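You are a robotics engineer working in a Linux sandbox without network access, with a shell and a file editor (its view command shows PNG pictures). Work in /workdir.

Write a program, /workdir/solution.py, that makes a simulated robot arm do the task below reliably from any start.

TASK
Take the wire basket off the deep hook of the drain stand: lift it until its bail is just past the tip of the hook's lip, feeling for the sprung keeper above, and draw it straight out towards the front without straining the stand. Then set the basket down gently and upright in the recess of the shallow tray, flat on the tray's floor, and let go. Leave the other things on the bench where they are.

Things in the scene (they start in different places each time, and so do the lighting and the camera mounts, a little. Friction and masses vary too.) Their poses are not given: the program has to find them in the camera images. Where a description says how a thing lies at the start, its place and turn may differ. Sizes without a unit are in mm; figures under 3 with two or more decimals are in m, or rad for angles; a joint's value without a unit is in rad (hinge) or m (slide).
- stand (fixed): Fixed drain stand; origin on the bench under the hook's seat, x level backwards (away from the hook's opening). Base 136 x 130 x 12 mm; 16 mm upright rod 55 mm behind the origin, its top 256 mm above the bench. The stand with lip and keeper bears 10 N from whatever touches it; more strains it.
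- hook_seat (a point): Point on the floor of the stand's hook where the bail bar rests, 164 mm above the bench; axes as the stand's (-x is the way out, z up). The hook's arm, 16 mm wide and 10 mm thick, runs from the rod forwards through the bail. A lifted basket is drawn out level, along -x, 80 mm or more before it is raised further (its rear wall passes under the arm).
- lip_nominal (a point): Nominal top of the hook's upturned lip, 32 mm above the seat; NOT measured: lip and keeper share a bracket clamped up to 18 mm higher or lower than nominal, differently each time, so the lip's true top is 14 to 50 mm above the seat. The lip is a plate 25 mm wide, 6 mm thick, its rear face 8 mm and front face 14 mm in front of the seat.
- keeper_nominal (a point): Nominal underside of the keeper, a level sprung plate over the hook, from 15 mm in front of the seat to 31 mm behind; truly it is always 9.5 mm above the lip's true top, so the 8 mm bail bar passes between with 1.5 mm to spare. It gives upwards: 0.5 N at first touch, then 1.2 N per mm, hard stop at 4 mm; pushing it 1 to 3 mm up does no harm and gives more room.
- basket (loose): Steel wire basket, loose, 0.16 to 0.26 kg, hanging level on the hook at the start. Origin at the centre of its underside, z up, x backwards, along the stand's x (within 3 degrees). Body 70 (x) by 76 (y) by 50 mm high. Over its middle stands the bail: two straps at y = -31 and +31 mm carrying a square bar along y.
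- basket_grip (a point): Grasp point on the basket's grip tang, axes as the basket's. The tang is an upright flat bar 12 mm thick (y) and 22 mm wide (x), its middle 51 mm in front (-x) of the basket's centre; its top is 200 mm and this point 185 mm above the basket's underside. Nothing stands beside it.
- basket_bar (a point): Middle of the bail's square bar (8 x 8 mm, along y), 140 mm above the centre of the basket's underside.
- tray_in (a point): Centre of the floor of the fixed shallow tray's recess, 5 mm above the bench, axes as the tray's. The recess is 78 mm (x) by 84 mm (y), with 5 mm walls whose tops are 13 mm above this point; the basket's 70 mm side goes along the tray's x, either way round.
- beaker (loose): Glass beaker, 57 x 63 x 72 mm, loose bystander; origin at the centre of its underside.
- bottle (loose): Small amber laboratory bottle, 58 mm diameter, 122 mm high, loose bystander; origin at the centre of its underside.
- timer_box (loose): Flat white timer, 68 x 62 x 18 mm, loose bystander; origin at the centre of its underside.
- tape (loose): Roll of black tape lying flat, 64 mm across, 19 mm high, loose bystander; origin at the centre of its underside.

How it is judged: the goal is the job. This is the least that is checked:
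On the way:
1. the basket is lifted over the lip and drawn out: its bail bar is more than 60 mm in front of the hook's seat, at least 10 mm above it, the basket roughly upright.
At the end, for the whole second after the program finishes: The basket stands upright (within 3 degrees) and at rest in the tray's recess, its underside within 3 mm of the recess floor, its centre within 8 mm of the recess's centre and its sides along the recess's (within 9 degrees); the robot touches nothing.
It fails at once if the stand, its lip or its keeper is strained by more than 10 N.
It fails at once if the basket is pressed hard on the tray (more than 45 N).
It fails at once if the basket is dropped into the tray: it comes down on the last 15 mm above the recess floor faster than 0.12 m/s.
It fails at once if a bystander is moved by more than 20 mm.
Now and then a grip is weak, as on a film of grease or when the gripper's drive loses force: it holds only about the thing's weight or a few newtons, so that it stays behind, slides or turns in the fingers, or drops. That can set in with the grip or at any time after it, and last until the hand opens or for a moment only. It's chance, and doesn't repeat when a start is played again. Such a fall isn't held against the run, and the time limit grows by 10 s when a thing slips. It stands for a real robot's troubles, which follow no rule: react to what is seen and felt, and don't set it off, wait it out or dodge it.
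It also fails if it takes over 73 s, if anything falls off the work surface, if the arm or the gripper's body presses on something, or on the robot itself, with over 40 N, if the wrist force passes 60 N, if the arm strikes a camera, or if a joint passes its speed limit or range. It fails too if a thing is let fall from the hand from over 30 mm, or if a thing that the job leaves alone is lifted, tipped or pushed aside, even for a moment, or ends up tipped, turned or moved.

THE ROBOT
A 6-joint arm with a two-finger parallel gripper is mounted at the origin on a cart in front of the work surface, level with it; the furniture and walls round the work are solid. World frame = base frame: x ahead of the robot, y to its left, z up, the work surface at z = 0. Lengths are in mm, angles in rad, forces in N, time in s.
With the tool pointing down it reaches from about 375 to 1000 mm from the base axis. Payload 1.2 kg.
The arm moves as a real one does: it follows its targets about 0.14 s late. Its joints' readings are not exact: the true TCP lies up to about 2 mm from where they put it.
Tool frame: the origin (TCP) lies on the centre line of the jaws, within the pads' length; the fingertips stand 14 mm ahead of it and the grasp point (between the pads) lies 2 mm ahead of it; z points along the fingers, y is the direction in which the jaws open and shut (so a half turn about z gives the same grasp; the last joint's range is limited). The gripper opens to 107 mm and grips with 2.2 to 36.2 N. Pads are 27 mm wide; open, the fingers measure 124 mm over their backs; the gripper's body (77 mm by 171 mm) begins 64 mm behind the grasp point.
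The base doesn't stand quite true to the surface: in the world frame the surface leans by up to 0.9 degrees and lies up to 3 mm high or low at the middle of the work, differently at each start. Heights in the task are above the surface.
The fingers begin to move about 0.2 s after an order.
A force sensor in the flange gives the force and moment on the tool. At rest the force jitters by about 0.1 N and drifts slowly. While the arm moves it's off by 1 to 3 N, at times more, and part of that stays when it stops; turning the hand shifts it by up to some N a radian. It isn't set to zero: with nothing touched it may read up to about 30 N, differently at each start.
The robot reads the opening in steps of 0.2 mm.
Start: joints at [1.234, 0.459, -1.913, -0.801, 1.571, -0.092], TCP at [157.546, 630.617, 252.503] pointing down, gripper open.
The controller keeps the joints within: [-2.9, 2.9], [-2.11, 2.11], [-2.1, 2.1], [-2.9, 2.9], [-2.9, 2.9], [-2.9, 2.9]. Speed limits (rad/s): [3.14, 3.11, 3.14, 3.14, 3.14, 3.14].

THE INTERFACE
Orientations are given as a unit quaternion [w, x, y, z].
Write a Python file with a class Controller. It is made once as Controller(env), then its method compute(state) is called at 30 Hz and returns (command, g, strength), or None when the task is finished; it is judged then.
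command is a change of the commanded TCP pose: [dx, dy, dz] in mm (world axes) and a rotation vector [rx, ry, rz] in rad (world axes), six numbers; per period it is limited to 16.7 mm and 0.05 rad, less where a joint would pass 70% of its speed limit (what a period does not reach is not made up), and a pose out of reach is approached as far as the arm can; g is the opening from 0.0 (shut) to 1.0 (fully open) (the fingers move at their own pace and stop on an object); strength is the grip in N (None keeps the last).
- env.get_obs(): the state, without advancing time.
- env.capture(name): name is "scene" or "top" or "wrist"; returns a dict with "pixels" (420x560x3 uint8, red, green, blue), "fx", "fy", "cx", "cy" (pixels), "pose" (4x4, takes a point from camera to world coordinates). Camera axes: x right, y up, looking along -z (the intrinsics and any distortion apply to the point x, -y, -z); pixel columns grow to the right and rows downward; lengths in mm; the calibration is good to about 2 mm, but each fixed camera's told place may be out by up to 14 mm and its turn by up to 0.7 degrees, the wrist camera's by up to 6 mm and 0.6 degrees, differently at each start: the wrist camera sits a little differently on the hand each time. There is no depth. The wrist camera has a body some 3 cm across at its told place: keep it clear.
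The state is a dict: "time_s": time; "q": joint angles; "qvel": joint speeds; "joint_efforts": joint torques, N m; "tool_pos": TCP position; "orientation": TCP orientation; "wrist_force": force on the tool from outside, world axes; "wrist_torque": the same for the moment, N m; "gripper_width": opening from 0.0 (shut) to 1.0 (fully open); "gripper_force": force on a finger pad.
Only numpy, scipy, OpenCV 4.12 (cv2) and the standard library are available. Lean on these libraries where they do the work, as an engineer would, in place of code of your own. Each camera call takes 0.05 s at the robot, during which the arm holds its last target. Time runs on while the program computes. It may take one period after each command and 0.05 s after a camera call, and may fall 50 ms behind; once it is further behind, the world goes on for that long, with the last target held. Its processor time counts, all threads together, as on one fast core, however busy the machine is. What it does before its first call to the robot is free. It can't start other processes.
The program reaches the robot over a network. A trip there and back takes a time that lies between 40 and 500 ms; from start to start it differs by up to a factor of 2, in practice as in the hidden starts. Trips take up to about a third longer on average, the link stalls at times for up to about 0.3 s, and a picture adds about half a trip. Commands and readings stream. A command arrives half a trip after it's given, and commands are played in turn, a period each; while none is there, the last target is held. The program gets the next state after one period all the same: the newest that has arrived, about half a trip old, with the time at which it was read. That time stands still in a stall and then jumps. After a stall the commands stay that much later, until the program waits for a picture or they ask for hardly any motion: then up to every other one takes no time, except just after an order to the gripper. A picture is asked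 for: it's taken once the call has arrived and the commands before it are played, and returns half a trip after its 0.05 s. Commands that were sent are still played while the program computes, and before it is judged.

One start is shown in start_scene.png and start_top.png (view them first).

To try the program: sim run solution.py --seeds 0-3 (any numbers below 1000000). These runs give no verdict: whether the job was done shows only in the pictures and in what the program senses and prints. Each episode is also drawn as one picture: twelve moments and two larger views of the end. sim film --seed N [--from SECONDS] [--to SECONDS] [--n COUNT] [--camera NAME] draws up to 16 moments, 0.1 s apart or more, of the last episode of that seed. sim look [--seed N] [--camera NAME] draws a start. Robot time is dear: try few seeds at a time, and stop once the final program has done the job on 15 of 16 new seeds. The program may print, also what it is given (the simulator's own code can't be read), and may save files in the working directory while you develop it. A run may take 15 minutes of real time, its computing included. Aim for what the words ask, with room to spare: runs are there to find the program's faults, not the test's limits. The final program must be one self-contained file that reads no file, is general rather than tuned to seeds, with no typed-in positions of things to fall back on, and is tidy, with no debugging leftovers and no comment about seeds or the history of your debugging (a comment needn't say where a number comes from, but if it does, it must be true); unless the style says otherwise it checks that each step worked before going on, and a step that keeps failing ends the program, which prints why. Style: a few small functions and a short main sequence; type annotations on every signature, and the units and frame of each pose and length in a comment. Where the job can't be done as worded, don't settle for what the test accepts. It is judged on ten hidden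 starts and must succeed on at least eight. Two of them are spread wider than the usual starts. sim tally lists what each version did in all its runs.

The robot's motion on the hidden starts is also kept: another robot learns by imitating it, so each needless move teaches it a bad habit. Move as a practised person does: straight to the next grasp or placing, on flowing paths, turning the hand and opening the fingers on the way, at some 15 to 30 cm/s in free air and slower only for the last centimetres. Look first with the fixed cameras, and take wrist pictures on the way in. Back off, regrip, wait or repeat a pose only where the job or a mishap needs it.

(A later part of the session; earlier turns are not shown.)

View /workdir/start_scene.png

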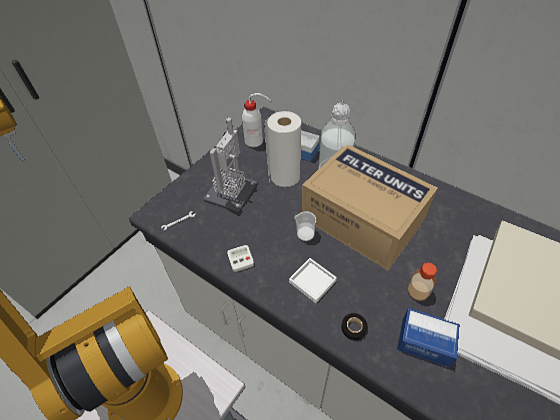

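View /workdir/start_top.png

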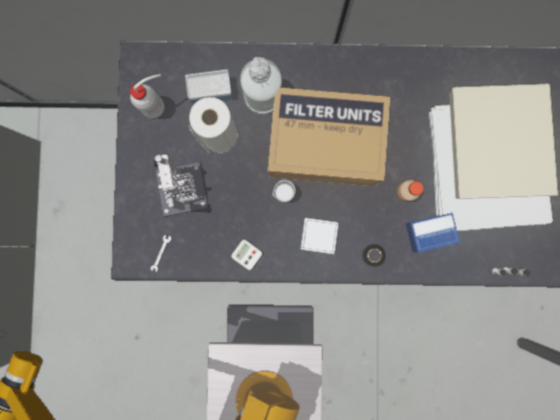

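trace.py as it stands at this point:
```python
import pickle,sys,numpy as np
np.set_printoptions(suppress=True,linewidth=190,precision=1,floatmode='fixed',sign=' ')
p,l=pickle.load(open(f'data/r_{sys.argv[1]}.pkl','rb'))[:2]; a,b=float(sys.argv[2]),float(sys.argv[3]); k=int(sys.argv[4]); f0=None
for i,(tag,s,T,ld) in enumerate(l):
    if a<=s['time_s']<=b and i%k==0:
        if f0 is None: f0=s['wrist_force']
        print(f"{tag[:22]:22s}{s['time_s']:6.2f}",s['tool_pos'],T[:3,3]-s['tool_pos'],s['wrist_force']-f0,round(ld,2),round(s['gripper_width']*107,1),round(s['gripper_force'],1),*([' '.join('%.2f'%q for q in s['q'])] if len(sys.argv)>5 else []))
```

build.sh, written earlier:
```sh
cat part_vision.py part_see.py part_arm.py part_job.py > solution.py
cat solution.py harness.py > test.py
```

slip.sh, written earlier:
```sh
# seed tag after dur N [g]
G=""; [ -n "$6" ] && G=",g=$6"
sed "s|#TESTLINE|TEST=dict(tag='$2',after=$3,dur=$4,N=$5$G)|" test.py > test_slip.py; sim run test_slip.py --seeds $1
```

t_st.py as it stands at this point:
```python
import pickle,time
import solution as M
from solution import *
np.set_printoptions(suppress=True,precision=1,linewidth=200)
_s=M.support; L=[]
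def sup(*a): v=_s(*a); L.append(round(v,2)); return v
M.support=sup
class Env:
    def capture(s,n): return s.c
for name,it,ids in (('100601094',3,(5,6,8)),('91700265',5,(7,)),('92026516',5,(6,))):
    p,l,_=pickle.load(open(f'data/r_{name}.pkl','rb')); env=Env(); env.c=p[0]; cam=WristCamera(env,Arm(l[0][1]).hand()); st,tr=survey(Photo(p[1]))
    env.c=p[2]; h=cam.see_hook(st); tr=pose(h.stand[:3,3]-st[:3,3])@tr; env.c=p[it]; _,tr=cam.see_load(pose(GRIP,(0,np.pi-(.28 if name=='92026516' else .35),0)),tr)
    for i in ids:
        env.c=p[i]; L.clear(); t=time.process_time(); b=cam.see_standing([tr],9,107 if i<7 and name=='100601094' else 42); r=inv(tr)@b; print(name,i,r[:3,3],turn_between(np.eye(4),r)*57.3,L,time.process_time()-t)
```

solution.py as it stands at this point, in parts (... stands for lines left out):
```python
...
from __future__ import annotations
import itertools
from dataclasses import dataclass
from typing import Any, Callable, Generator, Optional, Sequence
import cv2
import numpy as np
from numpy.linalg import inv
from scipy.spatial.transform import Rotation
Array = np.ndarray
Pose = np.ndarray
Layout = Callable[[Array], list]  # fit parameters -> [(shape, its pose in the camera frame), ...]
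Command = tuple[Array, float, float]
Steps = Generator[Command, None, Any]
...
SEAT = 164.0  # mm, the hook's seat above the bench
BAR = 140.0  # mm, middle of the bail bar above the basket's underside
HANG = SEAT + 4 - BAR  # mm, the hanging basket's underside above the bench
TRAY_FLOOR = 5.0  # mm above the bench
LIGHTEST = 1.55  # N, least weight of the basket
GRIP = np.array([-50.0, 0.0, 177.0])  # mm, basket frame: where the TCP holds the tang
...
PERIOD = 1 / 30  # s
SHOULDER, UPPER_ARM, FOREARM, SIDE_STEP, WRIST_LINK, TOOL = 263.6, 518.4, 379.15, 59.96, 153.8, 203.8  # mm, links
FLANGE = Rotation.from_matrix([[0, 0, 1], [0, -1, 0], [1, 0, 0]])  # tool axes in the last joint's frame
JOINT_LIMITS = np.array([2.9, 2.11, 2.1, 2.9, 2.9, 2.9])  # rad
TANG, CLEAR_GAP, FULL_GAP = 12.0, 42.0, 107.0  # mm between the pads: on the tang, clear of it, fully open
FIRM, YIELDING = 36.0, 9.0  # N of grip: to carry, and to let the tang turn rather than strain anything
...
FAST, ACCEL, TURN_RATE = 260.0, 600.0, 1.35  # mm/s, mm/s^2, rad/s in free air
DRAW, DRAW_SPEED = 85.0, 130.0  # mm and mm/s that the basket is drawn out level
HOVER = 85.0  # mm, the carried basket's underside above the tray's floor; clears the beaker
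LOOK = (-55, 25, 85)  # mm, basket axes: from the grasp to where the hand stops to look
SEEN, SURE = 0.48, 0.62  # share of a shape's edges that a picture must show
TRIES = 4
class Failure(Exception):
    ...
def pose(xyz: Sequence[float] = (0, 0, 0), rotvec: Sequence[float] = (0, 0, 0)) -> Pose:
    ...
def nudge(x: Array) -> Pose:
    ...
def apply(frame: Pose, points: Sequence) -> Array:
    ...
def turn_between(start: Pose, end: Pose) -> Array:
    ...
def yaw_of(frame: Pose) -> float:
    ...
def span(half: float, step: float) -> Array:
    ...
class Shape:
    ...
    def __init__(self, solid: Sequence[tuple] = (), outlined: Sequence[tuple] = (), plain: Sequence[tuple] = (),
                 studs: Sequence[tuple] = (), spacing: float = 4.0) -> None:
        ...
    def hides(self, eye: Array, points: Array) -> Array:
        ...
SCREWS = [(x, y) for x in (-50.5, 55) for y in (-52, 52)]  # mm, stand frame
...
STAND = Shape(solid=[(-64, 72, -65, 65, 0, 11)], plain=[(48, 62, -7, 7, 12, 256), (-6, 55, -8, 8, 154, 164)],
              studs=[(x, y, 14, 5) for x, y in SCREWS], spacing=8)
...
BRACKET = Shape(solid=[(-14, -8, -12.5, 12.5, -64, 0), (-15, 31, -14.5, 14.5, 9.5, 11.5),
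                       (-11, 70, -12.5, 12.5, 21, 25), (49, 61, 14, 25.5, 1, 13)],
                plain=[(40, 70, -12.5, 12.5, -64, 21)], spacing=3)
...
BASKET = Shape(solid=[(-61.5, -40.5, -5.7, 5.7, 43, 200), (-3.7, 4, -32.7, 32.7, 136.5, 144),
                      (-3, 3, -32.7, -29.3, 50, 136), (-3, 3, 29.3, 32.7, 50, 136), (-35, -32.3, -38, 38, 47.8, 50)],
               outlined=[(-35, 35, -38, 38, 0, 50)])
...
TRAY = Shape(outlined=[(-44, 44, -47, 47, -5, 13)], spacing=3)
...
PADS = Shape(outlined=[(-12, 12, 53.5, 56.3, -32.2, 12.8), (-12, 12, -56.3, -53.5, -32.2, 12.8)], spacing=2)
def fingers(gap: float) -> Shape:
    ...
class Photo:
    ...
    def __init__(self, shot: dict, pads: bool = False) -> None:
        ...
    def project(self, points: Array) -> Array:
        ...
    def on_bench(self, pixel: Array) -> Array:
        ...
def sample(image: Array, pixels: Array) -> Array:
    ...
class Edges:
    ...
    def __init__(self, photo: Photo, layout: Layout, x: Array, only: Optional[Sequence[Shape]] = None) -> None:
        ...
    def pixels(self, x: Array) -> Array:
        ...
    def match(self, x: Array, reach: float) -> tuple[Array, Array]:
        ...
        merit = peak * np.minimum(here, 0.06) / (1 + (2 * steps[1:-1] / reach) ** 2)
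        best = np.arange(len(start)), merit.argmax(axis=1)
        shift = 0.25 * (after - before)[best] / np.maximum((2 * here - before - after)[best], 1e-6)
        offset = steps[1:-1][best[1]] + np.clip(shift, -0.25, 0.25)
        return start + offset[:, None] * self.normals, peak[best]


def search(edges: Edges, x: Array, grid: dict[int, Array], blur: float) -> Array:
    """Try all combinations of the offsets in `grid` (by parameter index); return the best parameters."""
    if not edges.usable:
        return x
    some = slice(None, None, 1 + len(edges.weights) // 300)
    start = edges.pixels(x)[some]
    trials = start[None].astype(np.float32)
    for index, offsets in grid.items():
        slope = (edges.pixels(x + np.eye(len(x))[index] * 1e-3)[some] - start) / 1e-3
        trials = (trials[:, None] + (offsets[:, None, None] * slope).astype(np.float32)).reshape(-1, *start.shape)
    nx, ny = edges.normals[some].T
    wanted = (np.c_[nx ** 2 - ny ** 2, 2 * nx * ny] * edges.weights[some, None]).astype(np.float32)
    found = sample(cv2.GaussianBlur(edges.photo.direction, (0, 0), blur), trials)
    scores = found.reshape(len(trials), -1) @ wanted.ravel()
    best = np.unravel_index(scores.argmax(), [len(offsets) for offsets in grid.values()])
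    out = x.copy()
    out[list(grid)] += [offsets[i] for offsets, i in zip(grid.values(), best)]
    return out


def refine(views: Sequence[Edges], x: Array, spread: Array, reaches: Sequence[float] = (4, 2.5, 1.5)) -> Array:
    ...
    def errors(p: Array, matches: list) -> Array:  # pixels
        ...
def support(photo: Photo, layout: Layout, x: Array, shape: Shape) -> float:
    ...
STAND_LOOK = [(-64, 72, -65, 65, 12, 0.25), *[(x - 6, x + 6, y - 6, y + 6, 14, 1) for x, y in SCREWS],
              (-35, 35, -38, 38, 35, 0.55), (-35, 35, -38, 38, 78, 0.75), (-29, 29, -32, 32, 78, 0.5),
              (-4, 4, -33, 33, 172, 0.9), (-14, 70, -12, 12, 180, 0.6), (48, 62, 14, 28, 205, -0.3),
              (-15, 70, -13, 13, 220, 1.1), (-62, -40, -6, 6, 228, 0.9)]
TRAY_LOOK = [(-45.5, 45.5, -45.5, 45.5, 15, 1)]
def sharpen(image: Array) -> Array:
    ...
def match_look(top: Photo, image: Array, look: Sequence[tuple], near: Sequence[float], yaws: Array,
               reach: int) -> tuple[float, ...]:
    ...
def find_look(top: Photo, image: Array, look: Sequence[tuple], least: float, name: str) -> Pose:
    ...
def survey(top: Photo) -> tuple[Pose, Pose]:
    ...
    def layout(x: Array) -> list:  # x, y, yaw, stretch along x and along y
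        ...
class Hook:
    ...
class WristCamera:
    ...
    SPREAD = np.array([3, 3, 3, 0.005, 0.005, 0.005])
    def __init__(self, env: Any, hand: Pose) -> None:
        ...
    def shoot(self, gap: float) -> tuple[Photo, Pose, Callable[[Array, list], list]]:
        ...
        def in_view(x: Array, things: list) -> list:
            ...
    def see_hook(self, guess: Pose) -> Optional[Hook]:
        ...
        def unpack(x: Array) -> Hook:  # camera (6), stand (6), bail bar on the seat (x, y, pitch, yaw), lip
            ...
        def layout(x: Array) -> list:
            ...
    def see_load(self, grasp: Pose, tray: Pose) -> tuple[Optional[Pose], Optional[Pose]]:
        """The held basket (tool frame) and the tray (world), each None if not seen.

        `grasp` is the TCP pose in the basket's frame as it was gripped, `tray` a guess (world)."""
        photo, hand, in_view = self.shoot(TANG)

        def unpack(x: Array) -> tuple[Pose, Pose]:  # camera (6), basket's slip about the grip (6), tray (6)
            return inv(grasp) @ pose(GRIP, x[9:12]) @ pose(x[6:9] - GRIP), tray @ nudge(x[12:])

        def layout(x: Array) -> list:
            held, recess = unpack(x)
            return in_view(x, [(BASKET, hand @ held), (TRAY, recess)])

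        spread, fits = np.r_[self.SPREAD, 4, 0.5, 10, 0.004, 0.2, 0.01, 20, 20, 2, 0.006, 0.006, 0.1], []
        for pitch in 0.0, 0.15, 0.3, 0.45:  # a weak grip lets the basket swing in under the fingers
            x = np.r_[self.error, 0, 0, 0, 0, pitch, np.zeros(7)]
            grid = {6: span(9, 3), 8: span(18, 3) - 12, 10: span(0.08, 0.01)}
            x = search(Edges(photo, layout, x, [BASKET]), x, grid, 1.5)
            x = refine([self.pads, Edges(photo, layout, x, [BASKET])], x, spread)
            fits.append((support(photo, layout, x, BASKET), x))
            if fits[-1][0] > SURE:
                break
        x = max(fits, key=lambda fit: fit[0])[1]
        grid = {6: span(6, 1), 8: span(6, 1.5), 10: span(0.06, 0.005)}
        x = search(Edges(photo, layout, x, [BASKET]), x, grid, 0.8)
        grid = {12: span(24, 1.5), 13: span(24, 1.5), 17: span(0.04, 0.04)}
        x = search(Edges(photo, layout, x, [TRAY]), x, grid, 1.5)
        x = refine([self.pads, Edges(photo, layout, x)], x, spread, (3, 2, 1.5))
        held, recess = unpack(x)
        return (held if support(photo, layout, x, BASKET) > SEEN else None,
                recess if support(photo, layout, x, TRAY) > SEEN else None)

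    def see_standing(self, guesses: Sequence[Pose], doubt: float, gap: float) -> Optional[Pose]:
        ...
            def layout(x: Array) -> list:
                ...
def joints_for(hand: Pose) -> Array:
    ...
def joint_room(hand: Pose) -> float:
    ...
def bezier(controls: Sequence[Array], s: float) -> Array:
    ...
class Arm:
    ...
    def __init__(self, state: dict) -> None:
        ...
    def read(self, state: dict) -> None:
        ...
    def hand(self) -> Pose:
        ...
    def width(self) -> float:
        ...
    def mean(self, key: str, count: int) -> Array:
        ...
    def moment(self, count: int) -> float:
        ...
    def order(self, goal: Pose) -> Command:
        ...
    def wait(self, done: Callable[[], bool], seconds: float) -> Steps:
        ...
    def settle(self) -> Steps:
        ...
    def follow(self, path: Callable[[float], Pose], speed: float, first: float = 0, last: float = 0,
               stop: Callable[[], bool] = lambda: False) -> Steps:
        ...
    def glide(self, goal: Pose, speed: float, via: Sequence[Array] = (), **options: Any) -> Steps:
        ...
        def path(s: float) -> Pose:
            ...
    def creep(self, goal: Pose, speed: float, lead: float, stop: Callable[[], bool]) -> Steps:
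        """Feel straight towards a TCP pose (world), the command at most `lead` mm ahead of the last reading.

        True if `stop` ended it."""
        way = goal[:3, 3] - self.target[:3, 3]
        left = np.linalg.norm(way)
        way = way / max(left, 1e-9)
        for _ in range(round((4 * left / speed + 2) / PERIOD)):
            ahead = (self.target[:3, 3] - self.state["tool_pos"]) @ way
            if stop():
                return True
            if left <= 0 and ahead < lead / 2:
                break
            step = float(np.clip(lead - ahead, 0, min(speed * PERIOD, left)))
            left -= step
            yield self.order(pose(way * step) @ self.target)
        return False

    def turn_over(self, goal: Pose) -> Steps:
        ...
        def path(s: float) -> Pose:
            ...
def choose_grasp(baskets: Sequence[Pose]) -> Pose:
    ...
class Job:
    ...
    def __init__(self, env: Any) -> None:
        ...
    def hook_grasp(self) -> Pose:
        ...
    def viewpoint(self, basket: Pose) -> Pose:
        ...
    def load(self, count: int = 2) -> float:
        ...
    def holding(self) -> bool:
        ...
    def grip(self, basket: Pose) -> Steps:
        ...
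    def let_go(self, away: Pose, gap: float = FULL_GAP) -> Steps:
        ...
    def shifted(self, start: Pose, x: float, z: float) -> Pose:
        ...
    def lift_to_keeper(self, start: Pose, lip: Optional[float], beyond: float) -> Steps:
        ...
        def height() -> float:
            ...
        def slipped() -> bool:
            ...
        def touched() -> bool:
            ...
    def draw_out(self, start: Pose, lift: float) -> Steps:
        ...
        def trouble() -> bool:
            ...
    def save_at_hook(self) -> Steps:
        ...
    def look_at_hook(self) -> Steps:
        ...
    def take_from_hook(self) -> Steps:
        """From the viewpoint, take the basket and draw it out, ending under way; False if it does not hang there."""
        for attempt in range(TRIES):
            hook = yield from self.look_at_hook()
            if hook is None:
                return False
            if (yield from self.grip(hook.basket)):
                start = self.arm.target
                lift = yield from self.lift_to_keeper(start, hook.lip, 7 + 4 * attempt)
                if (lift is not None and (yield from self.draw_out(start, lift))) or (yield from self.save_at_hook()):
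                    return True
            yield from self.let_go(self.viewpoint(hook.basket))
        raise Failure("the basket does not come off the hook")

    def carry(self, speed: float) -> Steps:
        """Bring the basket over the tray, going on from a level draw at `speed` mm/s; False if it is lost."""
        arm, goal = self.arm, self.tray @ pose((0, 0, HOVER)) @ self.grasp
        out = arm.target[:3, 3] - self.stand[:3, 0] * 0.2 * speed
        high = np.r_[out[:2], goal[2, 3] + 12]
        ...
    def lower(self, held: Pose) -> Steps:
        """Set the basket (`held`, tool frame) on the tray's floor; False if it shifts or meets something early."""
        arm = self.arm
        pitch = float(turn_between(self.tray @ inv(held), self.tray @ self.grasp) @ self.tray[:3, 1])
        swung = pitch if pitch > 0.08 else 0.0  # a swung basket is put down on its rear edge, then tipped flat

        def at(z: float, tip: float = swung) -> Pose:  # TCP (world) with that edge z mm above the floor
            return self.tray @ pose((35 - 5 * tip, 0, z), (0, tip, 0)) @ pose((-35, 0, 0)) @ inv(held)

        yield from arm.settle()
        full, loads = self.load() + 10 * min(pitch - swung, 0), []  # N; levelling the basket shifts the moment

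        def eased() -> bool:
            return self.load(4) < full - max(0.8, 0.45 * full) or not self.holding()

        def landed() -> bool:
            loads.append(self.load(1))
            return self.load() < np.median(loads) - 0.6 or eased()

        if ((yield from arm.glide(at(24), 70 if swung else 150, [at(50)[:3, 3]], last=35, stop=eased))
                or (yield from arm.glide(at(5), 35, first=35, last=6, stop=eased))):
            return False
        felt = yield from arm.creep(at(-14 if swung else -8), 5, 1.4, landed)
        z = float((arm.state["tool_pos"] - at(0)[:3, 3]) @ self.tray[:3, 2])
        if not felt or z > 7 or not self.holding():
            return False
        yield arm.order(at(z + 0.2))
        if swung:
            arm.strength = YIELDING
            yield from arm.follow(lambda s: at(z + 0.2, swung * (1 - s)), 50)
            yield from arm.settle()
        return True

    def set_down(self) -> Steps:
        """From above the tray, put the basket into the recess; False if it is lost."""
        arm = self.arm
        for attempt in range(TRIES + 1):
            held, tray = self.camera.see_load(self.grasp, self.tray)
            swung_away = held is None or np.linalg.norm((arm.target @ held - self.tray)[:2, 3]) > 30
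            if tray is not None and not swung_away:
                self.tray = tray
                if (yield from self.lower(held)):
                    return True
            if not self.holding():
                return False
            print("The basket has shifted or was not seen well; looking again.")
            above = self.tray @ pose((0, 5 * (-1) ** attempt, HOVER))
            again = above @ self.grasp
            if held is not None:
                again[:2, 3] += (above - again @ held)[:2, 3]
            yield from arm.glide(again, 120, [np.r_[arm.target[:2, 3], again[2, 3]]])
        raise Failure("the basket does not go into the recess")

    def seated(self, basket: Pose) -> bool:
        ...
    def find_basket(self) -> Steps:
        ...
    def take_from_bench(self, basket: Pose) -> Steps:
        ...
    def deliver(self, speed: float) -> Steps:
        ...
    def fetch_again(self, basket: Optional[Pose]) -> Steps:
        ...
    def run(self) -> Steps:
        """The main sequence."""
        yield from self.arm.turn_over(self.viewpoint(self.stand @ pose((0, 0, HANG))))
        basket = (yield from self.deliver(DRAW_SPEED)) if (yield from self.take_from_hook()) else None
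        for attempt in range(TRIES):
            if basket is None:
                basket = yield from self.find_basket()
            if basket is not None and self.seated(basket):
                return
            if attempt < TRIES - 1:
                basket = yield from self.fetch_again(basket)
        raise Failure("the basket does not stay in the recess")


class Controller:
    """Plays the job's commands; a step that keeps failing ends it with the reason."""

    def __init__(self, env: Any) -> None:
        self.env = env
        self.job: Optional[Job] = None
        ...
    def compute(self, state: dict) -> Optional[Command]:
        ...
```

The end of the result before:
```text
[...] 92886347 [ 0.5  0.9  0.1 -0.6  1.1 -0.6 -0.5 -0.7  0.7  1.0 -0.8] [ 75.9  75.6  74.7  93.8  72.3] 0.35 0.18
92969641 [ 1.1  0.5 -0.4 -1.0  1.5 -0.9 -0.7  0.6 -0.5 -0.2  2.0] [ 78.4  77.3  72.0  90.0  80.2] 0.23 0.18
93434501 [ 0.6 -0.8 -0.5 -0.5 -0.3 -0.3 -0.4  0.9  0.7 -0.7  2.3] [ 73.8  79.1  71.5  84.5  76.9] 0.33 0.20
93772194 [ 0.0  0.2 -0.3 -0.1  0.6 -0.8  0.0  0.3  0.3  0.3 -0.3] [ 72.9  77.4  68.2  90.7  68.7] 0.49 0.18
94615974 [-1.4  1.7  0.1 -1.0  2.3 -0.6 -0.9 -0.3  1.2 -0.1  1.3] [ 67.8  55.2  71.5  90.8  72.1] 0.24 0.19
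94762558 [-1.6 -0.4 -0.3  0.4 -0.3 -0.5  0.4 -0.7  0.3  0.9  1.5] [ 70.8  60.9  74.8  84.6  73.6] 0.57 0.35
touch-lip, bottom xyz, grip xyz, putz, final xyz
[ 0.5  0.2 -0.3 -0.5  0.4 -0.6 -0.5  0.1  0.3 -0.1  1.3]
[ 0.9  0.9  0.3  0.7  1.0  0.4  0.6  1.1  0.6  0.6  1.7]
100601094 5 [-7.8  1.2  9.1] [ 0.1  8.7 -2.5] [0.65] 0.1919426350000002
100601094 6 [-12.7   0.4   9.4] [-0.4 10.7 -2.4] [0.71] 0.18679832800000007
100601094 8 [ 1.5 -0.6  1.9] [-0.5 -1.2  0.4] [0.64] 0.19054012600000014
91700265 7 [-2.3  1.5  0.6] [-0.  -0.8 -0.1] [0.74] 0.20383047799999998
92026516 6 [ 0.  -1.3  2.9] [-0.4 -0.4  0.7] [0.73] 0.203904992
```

```bash
cd /workdir; (sh slip.sh 21 draw_out/follow 0.6 99 2.2; sh slip.sh 22 carry/follow 0.5 0.2 2.2; sh slip.sh 23 carry/follow 0.4 1.0 2.2 0.16) | grep -v -e printed -e "^1 run"
```

```text
seed 21: ran (21.67 s, 0.28 s of it while the program computed)
  peaks (forces smoothed over 0.04 s; joint_speed as a share of its limit): {'wrist_N': 5.71, 'joint_speed': 0.52}
    The basket has shifted or was not seen well; looking again.
    The basket has shifted or was not seen well; looking again.
    Done: the basket stands in the tray.
    91948499 lean 0.35 stand [587.4 199.2  -1.7] tray [ 408.9 -189.9    2.5] maxq3 2.02 maxq4 2.45
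      pic (2, 'B') 0.71 [-13.2 -21.7  -1.7  -0.4  -0.    3.5   1.4   5.1   0.3  -1.7  18.5]
      pic (2, 'K') 0.73 
      pic (3, 'B') 0.63 [-3.5 -0.2 -8.5  0.1 16.7 -0.2 10.7  5.7  0.8  0.  -0.   2. ]
      pic (3, 'T') 0.68 
      pic (4, 'B') 0.70 [ 2.8 -0.1 -1.6  0.1 19.8  0.  18.1  1.7 -0.9  0.   0.   0.8]
      pic (4, 'T') 0.64 
      pic (5, 'B') 0.76 [  1.1  -0.1   5.2   0.1  20.1   0.1 -10.1   4.4   0.1   0.    0.   -0.5]
      pic (5, 'T') 0.62 
      pic (6, 'B') 0.64 [-0.2  0.5  3.7 -0.2  0.9  0.3]
      min grip force 2.1858182922005653
    turn_over/follow@0.0 settle/wait@3.6 grip/follow@4.0 grip/wait@4.9 lift_to_keeper/follow@5.4 lift_to_keeper/creep@6.2 take_from_hook/draw_out@8.5 draw_out/follow@8.5 carry/follow@9.9 set_down/follow@11.9 settle/wait@12.7 lower/follow@13.1 set_down/follow@14.2 settle/wait@14.9 lower/follow@15.3 lower/creep@16.6 set_down/lower@17.3 lower/follow@17.4 settle/wait@18.7 let_go/wait@19.1 let_go/follow@19.5 run@20.2
seed 21 drawn, picture: /workdir/pics/film_32_21.png
seed 22: ran (66.06 s, 0.37 s of it while the program computed)
  peaks (forces smoothed over 0.04 s; joint_speed as a share of its limit): {'wrist_N': 19.47, 'joint_speed': 0.49}
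    The basket has shifted or was not seen well; looking again.
    The basket has shifted or was not seen well; looking again.
    The basket has shifted or was not seen well; looking again.
    Done: the basket stands in the tray.
    93143790 lean 0.35 stand [578.8 167.8  -3. ] tray [ 523.5 -121.9    2.9] maxq3 2.00 maxq4 2.46
      pic (2, 'B') 0.81 [  0.6   3.6  -3.   -0.2  -0.1   0.3   0.5   5.8   0.1   1.4 -14.7]
      pic (2, 'K') 0.72 
      pic (3, 'B') 0.73 [ 1.3 -0.3 -3.   0.1 18.2  0.1  4.2  1.8  0.4  0.   0.   0.8]
      pic (3, 'T') 0.80 
      pic (4, 'B') 0.72 [ 2.5 -0.1 -1.5 -0.  19.   0.2  5.6  1.6  0.7 -0.   0.   0.8]
      pic (4, 'T') 0.71 
      pic (5, 'B') 0.71 [ 0.6 -0.2 -5.1  0.  17.7  0.   3.1 -1.   0.   0.  -0.  -1.9]
      pic (5, 'T') 0.75 
      pic (6, 'B') 0.69 [  1.2  -0.2  -1.8  -0.   18.6   0.2 -13.8   0.4   0.2   0.    0.    1.7]
      pic (6, 'T') 0.90 
      pic (7, 'B') 0.66 [-2.5  0.7 10.2 -0.5 10.7  2.3]
      pic (8, 'B') 0.81 [-0.6  0.5 -0.9  0.1  1.2 -0.3]
      pic (9, 'B') 0.74 [ 1.2  0.1 -1.6 -0.1  0.3  0.2  8.6  0.8 -0.  -0.   0.   0.3]
      pic (9, 'T') 0.86 
      pic (10, 'B') 0.68 [-0.7  0.   0.5 -0.3  0.2  0.7]
      min grip force 2.1998050063848495
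    turn_over/follow@0.0 settle/wait@3.9 grip/follow@4.4 grip/wait@5.3 lift_to_keeper/follow@5.8 lift_to_keeper/creep@6.1 take_from_hook/draw_out@7.7 draw_out/follow@7.8 carry/follow@9.1 set_down/follow@10.5 settle/wait@11.4 lower/follow@11.7 lower/creep@12.9 set_down/follow@30.1 settle/wait@30.9 lower/follow@31.2 lower/creep@32.4 set_down/follow@49.6 settle/wait@50.4 lower/follow@50.7 lower/creep@52.0 set_down/lower@53.6 lower/follow@53.7 settle/wait@55.0 let_go/wait@55.5 let_go/follow@55.9 take_from_bench/follow@56.5 settle/wait@57.4 grip/follow@57.8 grip/wait@58.7 take_from_bench/follow@59.2 carry/follow@60.0 settle/wait@60.5 lower/follow@60.9 lower/creep@62.1 set_down/lower@63.3 let_go/wait@63.3 let_go/follow@63.8 run@64.4
seed 22 drawn, picture: /workdir/pics/film_33_22.png
seed 23: ran (22.35 s, 0.47 s of it while the program computed)
  peaks (forces smoothed over 0.04 s; joint_speed as a share of its limit): {'wrist_N': 5.37, 'joint_speed': 0.51}
    The basket slipped out of the fingers.
    Done: the basket stands in the tray.
    97883058 lean 0.05 stand [572.9 230.5   1.1] tray [ 516.6 -257.2    7.3] maxq3 2.01 maxq4 2.58
      pic (2, 'B') 0.80 [-5.7  5.7  1.1 -0.4 -0.6 -1.3  0.2  4.3 -0.2 -1.2  8.1]
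      pic (2, 'K') 0.80 
      pic (3, 'B') 0.64 [-12.9  -9.3  -4.3  -0.7  -0.8  -0.9]
      pic (4, 'B') 0.76 [-0.1  0.   1.5  0.4 -0.3 -1.4]
      pic (5, 'B') 0.70 [ 3.3 -0.2 -2.5  0.   0.8 -0.1  6.5  6.5  1.2 -0.   0.   1.1]
      pic (5, 'T') 0.85 
      pic (6, 'B') 0.64 [ 1.2  0.2  0.4 -0.3 -0.8  0.6]
      min grip force 0.0
    turn_over/follow@0.0 settle/wait@3.6 grip/follow@4.0 grip/wait@4.9 lift_to_keeper/follow@5.4 lift_to_keeper/creep@6.0 take_from_hook/draw_out@7.8 draw_out/follow@7.8 carry/follow@9.2 find_basket/follow@10.7 take_from_bench/follow@11.6 settle/wait@12.8 grip/follow@13.1 grip/wait@14.0 take_from_bench/follow@14.5 carry/follow@15.4 settle/wait@16.7 lower/follow@17.0 lower/creep@18.2 set_down/lower@19.7 let_go/wait@19.8 let_go/follow@20.2 run@20.8
seed 23 drawn, picture: /workdir/pics/film_34_23.png
```

```bash
cd /workdir; python3 trace.py 93143790 11.3 14 4; python3 trace.py 93143790 14 31 50; python3 trace.py 93143790 50.5 56 5; python3 - <<'E'
import pickle,cv2,numpy as np
o=[]
for n,ids in (('91948499',(3,4,5)),('93143790',(3,4,5,6))):
    p,l,sup=pickle.load(open(f'data/r_{n}.pkl','rb'))
    for i in ids:
        im=cv2.resize(p[i]['pixels'][...,::-1],None,fx=3,fy=3,interpolation=cv2.INTER_CUBIC); a=[a for a in sup if a[0]==i][-1]
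        for u,k in zip(a[4],a[5]): cv2.circle(im,tuple(((u+.5)*3).astype(int)),1,(0,255,0) if k else (0,0,255),-1)
        o.append(im[:800,630:1130])
o.append(o[0]*0); cv2.imwrite('a.png',np.vstack([np.hstack(o[:4]),np.hstack(o[4:])]))
E
```

View /workdir/a.png

```text
set_down/follow        11.33 [ 501.8 -119.3  263.5] [26.1 -0.1  0.5] [ 0.0  0.0  0.0] 1.12 11.9 36.0
settle/wait            11.71 [ 527.6 -120.0  263.0] [ 0.4  0.6  1.0] [ 0.8 -0.3  0.1] 0.8 11.9 36.0
lower/follow           11.84 [ 528.0 -120.2  263.5] [ 2.0 -1.1 -6.0] [ 0.7 -0.3 -0.3] 0.92 11.9 36.0
lower/follow           11.97 [ 528.2 -120.2  263.6] [  4.0  -2.2 -15.1] [ 0.4 -0.6  0.0] 1.01 11.9 36.0
lower/follow           12.11 [ 530.1 -121.0  259.7] [  3.3  -2.1 -20.5] [ 0.3  0.2  0.2] 0.97 11.9 36.0
lower/follow           12.24 [ 532.7 -122.1  250.7] [  1.2  -1.3 -20.8] [ 0.8 -0.3 -0.3] 0.9 11.9 36.0
lower/follow           12.38 [ 533.8 -122.9  241.0] [  0.2  -0.5 -18.3] [ 1.0 -0.6 -0.2] 1.03 11.9 36.0
lower/follow           12.51 [ 534.4 -123.4  231.9] [ -0.3  -0.0 -13.8] [ 0.0 -0.3  0.7] 1.04 11.9 36.0
lower/follow           12.64 [ 534.4 -123.5  224.4] [ -0.4   0.1 -11.0] [ 1.0 -0.0  0.2] 1.08 11.9 36.0
lower/follow           12.78 [ 534.6 -123.6  219.5] [ -0.5   0.1 -10.7] [ 0.8 -0.1  0.1] 0.96 11.9 36.0
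lower/follow           12.91 [ 534.6 -123.6  214.9] [ -0.6   0.1 -10.0] [ 0.3  0.2  0.1] 1.06 11.9 36.0
lower/creep            13.04 [ 534.6 -123.6  210.2] [-0.5  0.1 -5.2] [ 0.5 -0.2 -0.4] 1.04 11.9 36.0
lower/creep            13.18 [ 534.5 -123.6  206.3] [-0.4  0.1 -1.4] [ 0.6  0.0 -0.4] 1.18 11.9 36.0
lower/creep            13.31 [ 534.5 -123.6  205.4] [-0.5  0.1 -1.3] [ 0.5  0.4  0.4] 1.13 11.9 36.0
lower/creep            13.44 [ 534.6 -123.6  205.3] [-0.6  0.1 -1.4] [ 0.5  0.5  0.2] 1.12 11.9 36.0
lower/creep            13.57 [ 534.6 -123.6  204.9] [-0.5  0.1 -1.4] [ 0.5  0.0  0.3] 1.13 11.9 36.0
lower/creep            13.71 [ 534.5 -123.6  204.5] [-0.5  0.1 -1.4] [ 0.5  0.2  0.3] 1.19 11.9 36.0
lower/creep            13.84 [ 534.5 -123.6  204.1] [-0.5  0.1 -1.4] [ 0.2  0.5  0.1] 1.16 11.9 36.0
lower/creep            13.97 [ 534.5 -123.6  203.6] [-0.5  0.1 -1.4] [ 0.4  0.5  0.3] 1.2 11.9 36.0
lower/creep            14.78 [ 534.4 -123.5  201.0] [-0.4  0.1 -1.4] [ 0.0  0.0  0.0] 2.54 11.9 36.0
lower/creep            16.44 [ 534.4 -123.5  200.6] [-0.4  0.0 -1.4] [-1.4  0.6  8.5] 0.79 11.9 36.0
lower/creep            18.11 [ 534.4 -123.5  200.6] [-0.4  0.0 -1.4] [-1.5  0.5  8.5] 0.86 11.9 36.0
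lower/creep            19.77 [ 534.4 -123.5  200.6] [-0.4  0.0 -1.4] [-1.7  0.7  8.4] 0.83 11.9 36.0
lower/creep            21.44 [ 534.4 -123.5  200.6] [-0.4  0.0 -1.4] [-1.4  0.9  8.7] 0.79 11.9 36.0
lower/creep            23.11 [ 534.4 -123.5  200.6] [-0.4  0.0 -1.4] [-1.2  1.0  8.5] 0.77 11.9 36.0
lower/creep            24.77 [ 534.4 -123.5  200.6] [-0.4  0.0 -1.4] [-1.6  0.8  8.7] 0.84 11.9 36.0
lower/creep            26.44 [ 534.4 -123.5  200.6] [-0.4  0.0 -1.4] [-1.5  0.7  8.4] 0.82 11.9 36.0
lower/creep            28.11 [ 534.4 -123.5  200.6] [-0.4  0.0 -1.4] [-1.4  0.5  8.7] 0.78 11.9 36.0
lower/creep            29.77 [ 534.4 -123.5  200.6] [-0.4  0.0 -1.4] [-1.6  0.8  8.6] 0.78 11.9 36.0
lower/follow           50.75 [ 536.3 -119.9  264.9] [-2.4 -0.5 -3.2] [ 0.0  0.0  0.0] 0.94 11.9 36.0
lower/follow           50.92 [ 536.2 -119.9  264.8] [ -7.9  -1.6 -13.3] [ 0.5 -0.3  0.2] 0.71 11.9 36.0
lower/follow           51.08 [ 532.3 -120.4  258.7] [ -7.3  -1.8 -18.4] [ 0.7 -0.3  0.2] 0.87 11.9 36.0
lower/follow           51.25 [ 527.4 -121.6  249.7] [ -3.8  -0.8 -20.9] [ 0.6 -0.7  0.3] 0.93 11.9 36.0
lower/follow           51.42 [ 524.6 -122.3  238.2] [ -1.2  -0.1 -16.6] [-0.4 -0.1  0.1] 1.0 11.9 36.0
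lower/follow           51.58 [ 523.5 -122.5  226.9] [ -0.1   0.0 -11.2] [-0.0 -0.6 -0.1] 1.13 11.9 36.0
lower/follow           51.75 [ 523.5 -122.5  220.4] [ -0.0  -0.0 -10.5] [ 0.6 -0.2  0.3] 1.03 11.9 36.0
lower/follow           51.92 [ 523.5 -122.5  214.7] [-0.0 -0.0 -9.8] [ 0.3 -0.1  0.7] 1.06 11.9 36.0
lower/creep            52.08 [ 523.4 -122.5  208.8] [ 0.0 -0.0 -3.9] [-0.1 -0.3 -0.4] 0.97 11.9 36.0
lower/creep            52.25 [ 523.3 -122.5  205.4] [ 0.1 -0.0 -1.0] [ 0.2  0.0 -0.3] 1.13 11.9 36.0
lower/creep            52.42 [ 523.4 -122.5  205.2] [ 0.0  0.0 -1.4] [ 0.2  0.1  0.2] 0.97 11.9 36.0
lower/creep            52.58 [ 523.4 -122.5  204.7] [ 0.0  0.0 -1.4] [ 0.2  0.3  0.5] 1.01 11.9 36.0
lower/creep            52.75 [ 523.4 -122.5  204.1] [ 0.1  0.0 -1.4] [ 0.1  0.2  0.4] 1.02 11.9 36.0
lower/creep            52.92 [ 523.4 -122.5  203.5] [ 0.1  0.0 -1.4] [ 0.2 -0.0  0.5] 1.03 11.9 36.0
lower/creep            53.08 [ 523.4 -122.5  202.9] [ 0.1  0.0 -1.4] [-0.1  0.1  0.3] 1.11 11.9 36.0
lower/creep            53.25 [ 523.4 -122.5  202.3] [ 0.1  0.0 -1.4] [ 0.3  0.3  0.2] 1.06 11.9 36.0
lower/creep            53.42 [ 523.4 -122.5  201.7] [ 0.1  0.0 -1.4] [ 0.5  0.2  0.5] 1.01 11.9 36.0
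lower/creep            53.58 [ 523.4 -122.5  201.1] [ 0.1  0.0 -1.4] [ 0.3  0.2  0.5] 1.0 11.9 36.0
lower/follow           53.75 [ 523.4 -122.4  200.8] [-3.6  0.4 -0.2] [ 0.1  0.5  3.9] -0.3 11.9 36.0
lower/follow           53.92 [ 523.1 -122.3  200.6] [-11.4   1.1  -1.4] [-0.9  0.7 10.7] -2.63 12.1 9.0
lower/follow           54.08 [ 517.6 -121.7  199.9] [-14.0   1.4  -2.5] [-0.8  0.7  6.1] -1.71 12.1 9.0
lower/follow           54.25 [ 509.6 -120.8  198.6] [-14.0   1.5  -3.3] [ 0.1 -0.3  5.4] -0.91 12.1 9.0
lower/follow           54.42 [ 501.5 -119.9  196.9] [-13.8   1.4  -4.1] [ 0.3 -0.6  5.6] -0.6 12.1 9.0
lower/follow           54.58 [ 495.1 -118.9  196.2] [-15.2   1.4  -6.2] [  2.1   1.7  18.1] -12.72 12.1 9.0
lower/follow           54.75 [ 487.9 -118.1  194.7] [-15.7   1.4  -7.8] [  1.8   1.8  19.9] -16.08 12.1 9.0
lower/follow           54.92 [ 480.0 -117.1  191.7] [-15.3   1.3  -8.3] [  1.0   1.6  20.1] -16.05 12.1 9.0
settle/wait            55.08 [ 472.2 -116.2  188.3] [-8.3  0.4 -5.3] [  0.2   2.2  19.5] -15.69 12.1 9.0
settle/wait            55.25 [ 466.2 -115.4  186.0] [-2.2 -0.4 -3.0] [-0.6  3.3 20.8] -15.35 12.1 9.0
settle/wait            55.42 [ 465.5 -115.3  185.3] [-1.6 -0.4 -2.4] [-0.5  3.0 20.3] -15.14 12.1 9.0
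let_go/wait            55.58 [ 465.5 -115.2  185.2] [-0.0 -0.1  0.1] [-0.8  3.6 21.5] -15.85 12.1 9.0
let_go/wait            55.75 [ 465.5 -115.2  185.2] [-0.0 -0.1  0.1] [-0.8  3.5 22.1] -16.1 12.1 9.0
let_go/follow          55.92 [ 464.0 -115.7  183.5] [ 0.3  0.5  3.4] [ 0.8  0.4  2.9] 2.19 33.1 0.0
```

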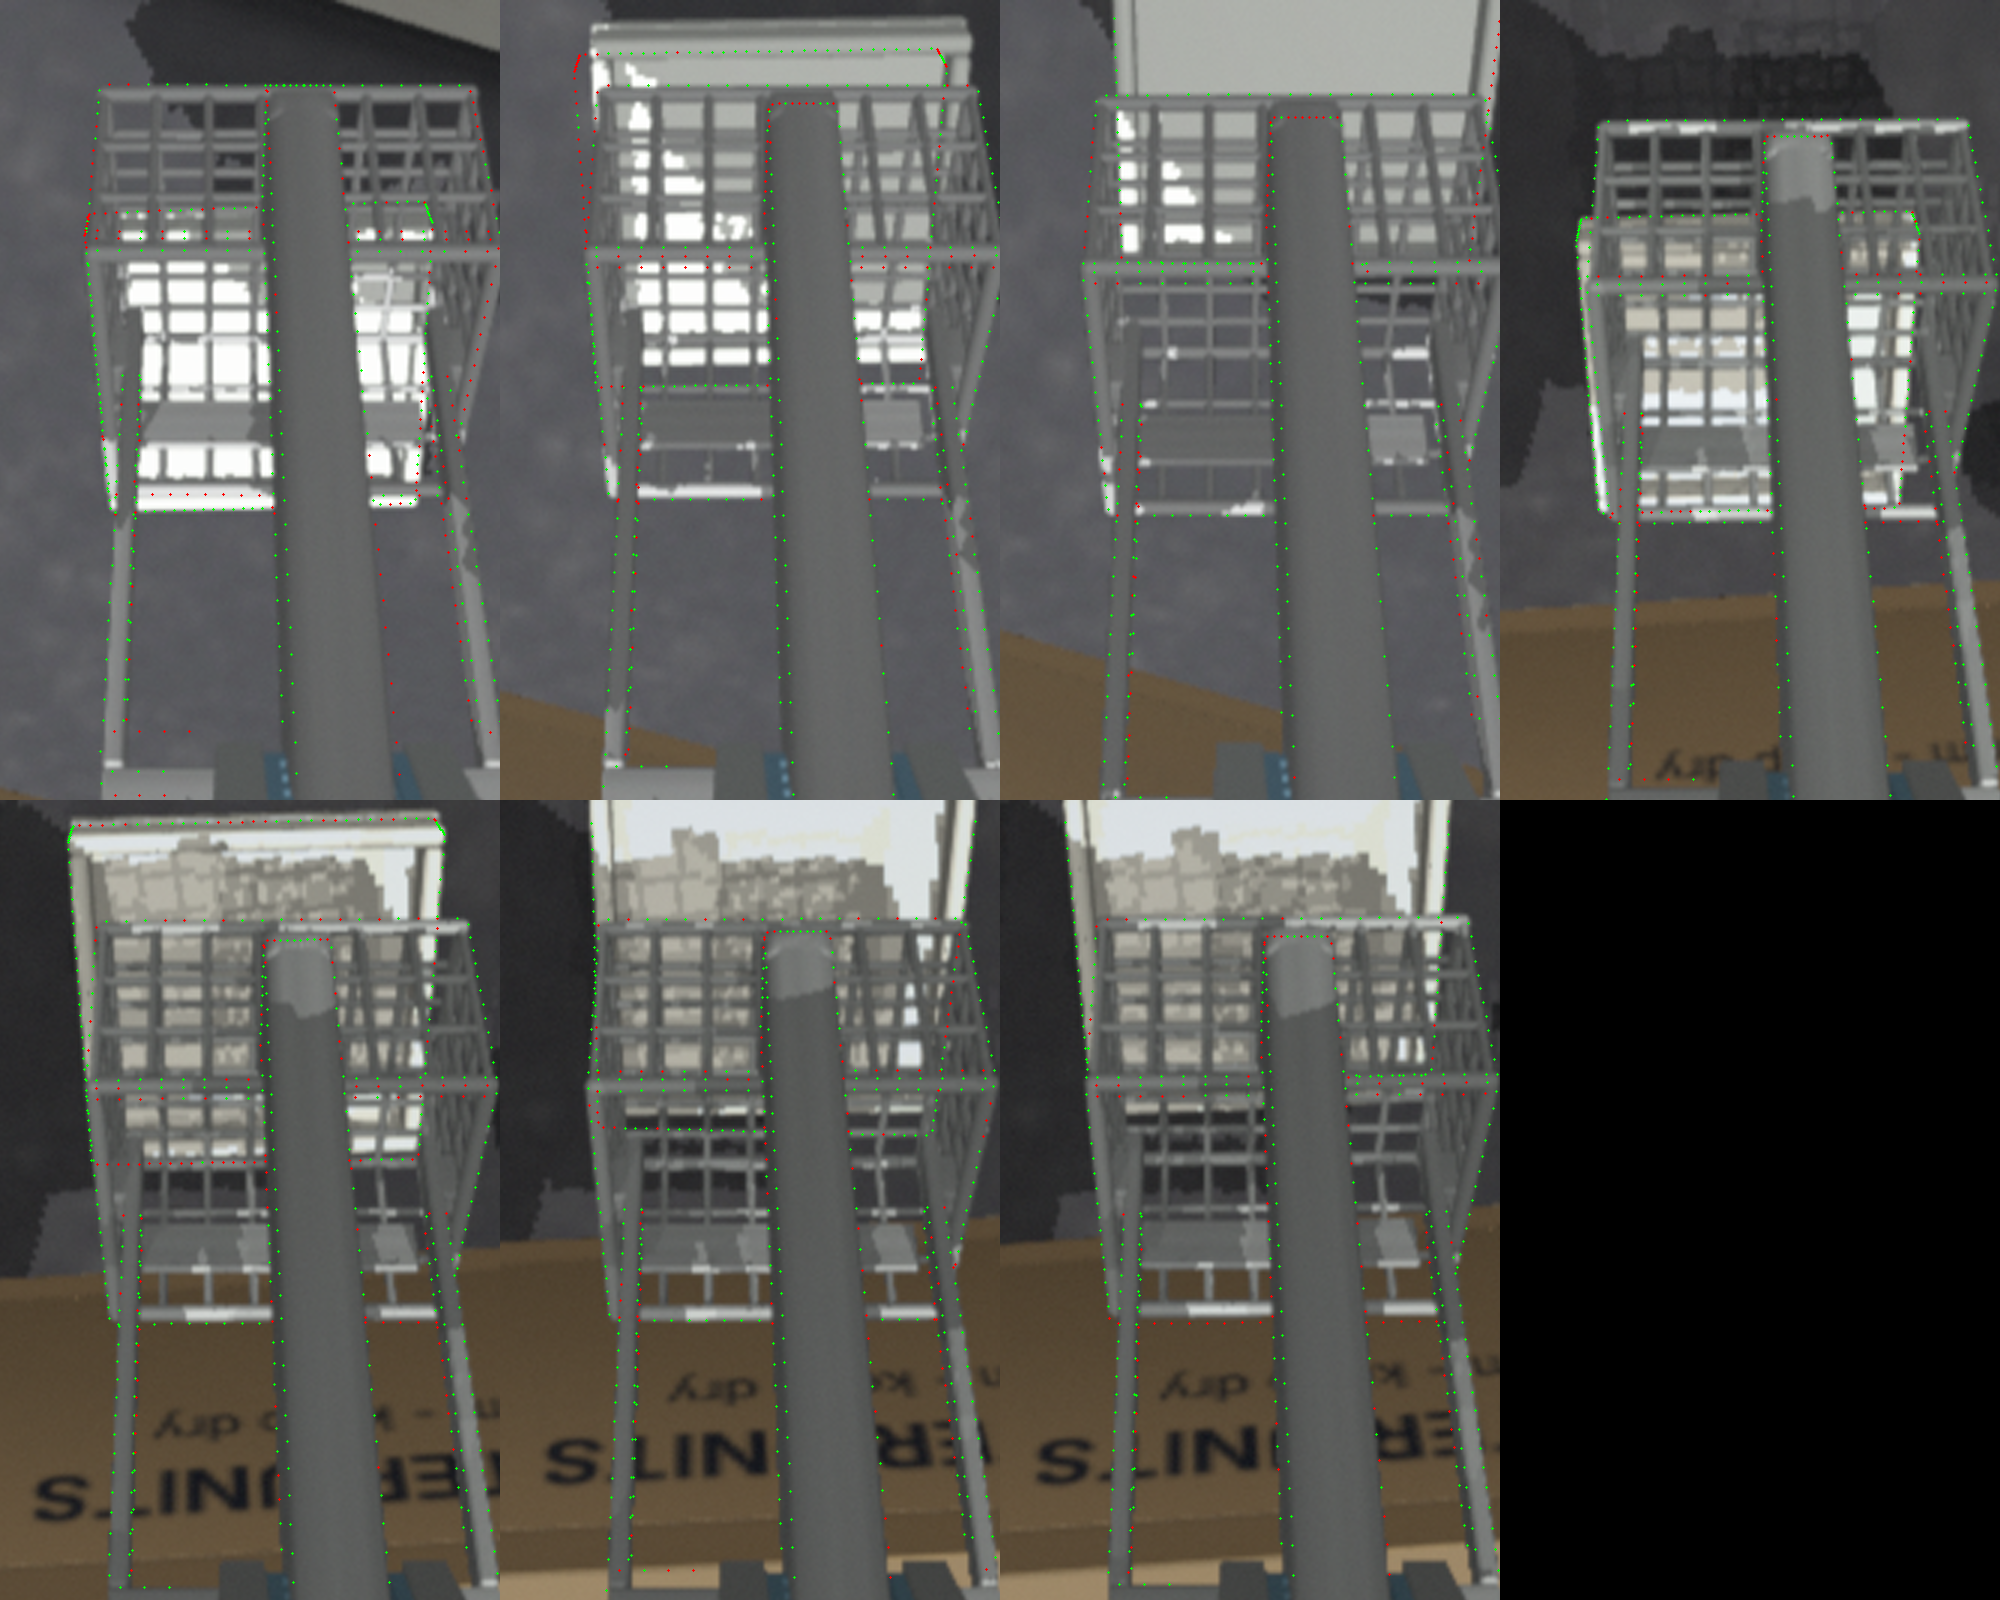

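```bash
cd /workdir; python3 - <<'E'
s=open('solution.py').read()
s=s.replace('''def search(edges: Edges, x: Array, grid: dict[int, Array], blur: float) -> Array:
    """Try all combinations of the offsets in `grid` (by parameter index); return the best parameters."""
''','''def search(edges: Edges, x: Array, grid: dict[int, Array], blur: float, bright: bool = False) -> Array:
    """Try all combinations of the offsets in `grid` (by parameter index); return the best parameters.

    With `bright`, the edges are the outline of a thing that is brighter than what lies round it."""
''')
s=s.replace('''    nx, ny = edges.normals[some].T
    wanted = (np.c_[nx ** 2 - ny ** 2, 2 * nx * ny] * edges.weights[some, None]).astype(np.float32)
    found = sample(cv2.GaussianBlur(edges.photo.direction, (0, 0), blur), trials)
    scores = found.reshape(len(trials), -1) @ wanted.ravel()
''','''    normals, photo = edges.normals[some], edges.photo
    if bright:
        field = cv2.merge([photo.dx, photo.dy])
        wanted = normals * np.sign(((start.mean(axis=0) - start) * normals).sum(axis=1, keepdims=True))
    else:
        field = photo.direction
        wanted = np.c_[normals[:, 0] ** 2 - normals[:, 1] ** 2, 2 * normals.prod(axis=1)] * edges.weights[some, None]
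    found = sample(cv2.GaussianBlur(field, (0, 0), blur), trials)
    scores = found.reshape(len(trials), -1) @ wanted.astype(np.float32).ravel()
''')
s=s.replace("""        grid = {12: span(24, 1.5), 13: span(24, 1.5), 17: span(0.04, 0.04)}
        x = search(Edges(photo, layout, x, [TRAY]), x, grid, 1.5)
""","""        for reach, step in (24, 2), (4, 1):
            grid = {12: span(reach, step), 13: span(reach, step), 17: span(0.04, 0.02)}
            x = search(Edges(photo, layout, x, [TRAY]), x, grid, 1.2 * step, bright=True)
""")
s=s.replace("round((4 * left / speed + 2) / PERIOD)","round((2 * left / speed + 2) / PERIOD)")
i=s.index("        for attempt in range(TRIES + 1):"); j=s.index('        raise Failure("the basket does not go into')
s=s[:i]+'''        for attempt in range(TRIES):
            held, tray = self.camera.see_load(self.grasp, self.tray)
            if held is not None and tray is not None:
                self.tray = tray
                aside = (tray - arm.target @ held)[:2, 3]  # world mm
                if np.linalg.norm(aside) > 30:  # it has swung in the fingers: see how it hangs once over the tray
                    yield from arm.glide(pose((*aside, 0)) @ arm.target, 70)
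                    yield from arm.settle()
                    held = self.camera.see_load(self.grasp, tray)[0]
                if held is not None and (yield from self.lower(held)):
                    return True
            if not self.holding():
                return False
            print("The basket has shifted or was not seen well; looking again.")
            again = self.tray @ pose((0, 8 * (-1) ** attempt, HOVER)) @ self.grasp
            yield from arm.glide(again, 120, [np.r_[arm.target[:2, 3], again[2, 3]]])
'''+s[j:]
i=s.index("        full, loads = self.load()"); j=s.index("        felt = yield from arm.creep(at(")
s=s[:i]+'''        full = self.load() + 10 * min(pitch - swung, 0)  # N; levelling the basket shifts the moment
        pushes = []  # N, upward force on the hand

        def slipped() -> bool:
            return self.load(4) < full - max(0.8, 0.45 * full) or not self.holding()

        def pushed(by: float) -> bool:
            pushes.append(arm.state["wrist_force"][2])
            return np.mean(pushes[-2:]) > np.median(pushes) + by or slipped()

        if ((yield from arm.glide(at(24), 70 if swung else 150, [at(50)[:3, 3]], last=35, stop=slipped))
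                or (yield from arm.glide(at(5), 35, first=35, last=6, stop=lambda: pushed(4)))):
            return False
'''+s[j:]
s=s.replace("5, 1.4, landed)","5, 1.4, lambda: pushed(1.6))")
open('solution.py','w').write(s)
E
sh build.sh; python3 replay.py | tail -16; cat > t_tr.py <<'E'
import pickle,time
import solution as M
from solution import *
np.set_printoptions(suppress=True,precision=1,linewidth=200)
_s=M.support; L=[]
def sup(*a): v=_s(*a); L.append(round(v,2)); return v
M.support=sup
class Env:
    def capture(s,n): return s.c
for name,ids in (('91881006',(3,)),('91948499',(3,4,5)),('93143790',(3,4,5,6,9)),('91700265',(5,6))):
    p,l,_=pickle.load(open(f'data/r_{name}.pkl','rb')); env=Env(); env.c=p[0]; cam=WristCamera(env,Arm(l[0][1]).hand()); st,tr=survey(Photo(p[1]))
    env.c=p[2]; h=cam.see_hook(st); tr=pose(h.stand[:3,3]-st[:3,3])@tr
    for i in (*ids,len(p)-1):
        env.c=p[i]; L.clear(); b,t=cam.see_load(pose(GRIP,(0,np.pi-.35,0)),tr); print(name,i,None if t is None else (t[:3,3],round(yaw_of(t)*57.3,1)),L[-2:])
E
python3 t_tr.py; python3 - <<'E'
import pickle,glob,numpy as np
# how close does the upward force come to the landing thresholds before contact?
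o=[]
for f in glob.glob('/workdir/data/r_*.pkl'):
    d=pickle.load(open(f,'rb'))
    if len(d)<3 or len(d[0])!=5: continue
    l=d[1]; i=[k for k,a in enumerate(l) if a[0]=='lower/creep']; F=np.array([a[1]['wrist_force'][2] for a in l[i[0]-17:i[-1]-2]])
    e=[F[k-1:k+1].mean()-np.median(F[:k+1]) for k in range(1,len(F))]; o.append((max(e[:17]),max(e[17:])))
print(np.round(o,1).T)
E
```

```text
90499909 [-1.3 -0.8 -0.1  0.1 -0.5 -0.2  0.2  1.9  0.5 -0.8  2.5] [ 73.9  69.0  68.2  93.1  78.5] 0.26 0.20
91881006 [  0.6 -71.0  -0.1  -8.8   1.2  -0.2  -3.2  -3.2  -0.0   0.9  -1.9] [ 74.6  76.4  71.3  73.6  70.4] 0.23 0.33
91899910 [-0.2 -7.2 -0.7 -3.7  0.4 -0.7 -1.8  2.6 -0.5 -0.1  1.5] [ 69.7  80.7  65.2  86.8  71.4] 0.22 0.19
92081511 [ 1.7  1.2 -1.0  0.2  0.3 -0.9 -0.1  0.1  1.4  0.2 -0.4] [ 72.7  78.1  66.5  90.8  72.8] 0.21 0.18
92430298 [-0.8  0.5 -0.3 -0.4 -2.0 -0.3 -1.1 -1.5  0.1  0.9 -2.3] [ 66.5  71.9  70.4  87.7  77.4] 0.22 0.18
92450614 [ 0.8  0.3 -0.8 -0.4  0.3 -1.0 -0.4  0.9 -0.3 -0.9  2.4] [ 81.0  72.7  75.4  89.2  73.8] 0.24 0.18
92606339 [ 0.9 -0.3 -0.6 -0.7  0.4 -0.7 -0.5  0.1 -0.5  0.3  0.5] [ 77.6  81.3  71.8  88.5  71.8] 0.23 0.18
92886347 [ 0.5  0.9  0.1 -0.6  1.1 -0.6 -0.5 -0.7  0.7  1.0 -0.8] [ 75.9  75.6  74.7  93.8  72.0] 0.23 0.18
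92969641 [ 1.1  0.5 -0.4 -1.0  1.5 -0.9 -0.7  0.5 -0.5 -0.2  2.0] [ 78.4  77.3  72.0  90.0  80.5] 0.21 0.19
93434501 [ 0.6 -0.8 -0.5 -0.5 -0.3 -0.3 -0.4  1.0  0.8 -0.7  2.3] [ 73.8  79.1  71.8  83.7  76.9] 0.22 0.21
93772194 [ 0.0  0.2 -0.3 -0.1  0.6 -0.8  0.0  0.3  0.3  0.3 -0.3] [ 72.9  77.4  68.3  90.7  68.7] 0.28 0.20
94615974 [-1.4  1.7  0.1 -1.0  2.3 -0.6 -0.9 -0.3  0.7 -0.1  1.3] [ 67.8  55.2  71.1  90.8  75.5] 0.22 0.19
94762558 [-1.6 -0.4 -0.3  0.4 -0.3 -0.5  0.4 -0.7  0.3  0.9  1.4] [ 70.8  60.9  74.2  84.6  73.7] 0.21 0.18
touch-lip, bottom xyz, grip xyz, putz, final xyz
[ 0.5  0.2 -0.3 -0.5  0.4 -0.6 -0.5  0.1  0.3  0.2  1.3]
[ 0.9  0.9  0.3  0.7  1.0  0.4  0.6  1.1  0.6  1.0  1.5]
91881006 3 (array([ 483.9, -208.2,    6.4]), -16.6) [0.71, 0.74]
91881006 4 (array([ 483.5, -207.6,    7. ]), -16.8) [0.44, 0.81]
91948499 3 (array([ 412.7, -189.1,    3.2]), 17.8) [0.63, 0.75]
91948499 4 (array([ 407.5, -180.4,    5. ]), 17.6) [0.7, 0.53]
91948499 5 (array([ 402. , -191.7,    4.8]), 17.4) [0.76, 0.71]
91948499 6 (array([ 410.4, -187.9,    6.4]), 17.5) [0.46, 0.78]
93143790 3 (array([ 524.1, -122.3,    2.4]), -6.3) [0.73, 0.8]
93143790 4 (array([ 523.7, -122.5,    2. ]), -6.2) [0.72, 0.84]
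93143790 5 (array([ 523.3, -122.6,    3. ]), -6.1) [0.71, 0.75]
93143790 6 (array([ 523.1, -122.6,    2.7]), -6.1) [0.69, 0.82]
93143790 9 (array([ 523.6, -121.9,    2.4]), -6.1) [0.74, 0.87]
93143790 10 (array([ 523.9, -121.4,    2.7]), -6.0) [0.39, 0.84]
91700265 5 (array([ 496.4, -201. ,    5.4]), 13.4) [0.65, 0.92]
91700265 6 (array([ 496.3, -200.6,    6.2]), 13.3) [0.7, 0.74]
91700265 7 (array([ 495.9, -200.3,    5.6]), 13.3) [0.46, 0.88]
[[0.3 0.8 0.4 0.7 1.1 0.7 0.7 0.5 0.7 0.6 0.2 0.9 0.9]
 [0.3 0.7 0.2 0.3 0.4 0.4 0.5 0.4 0.1 0.6 0.5 0.4 0.5]]
```

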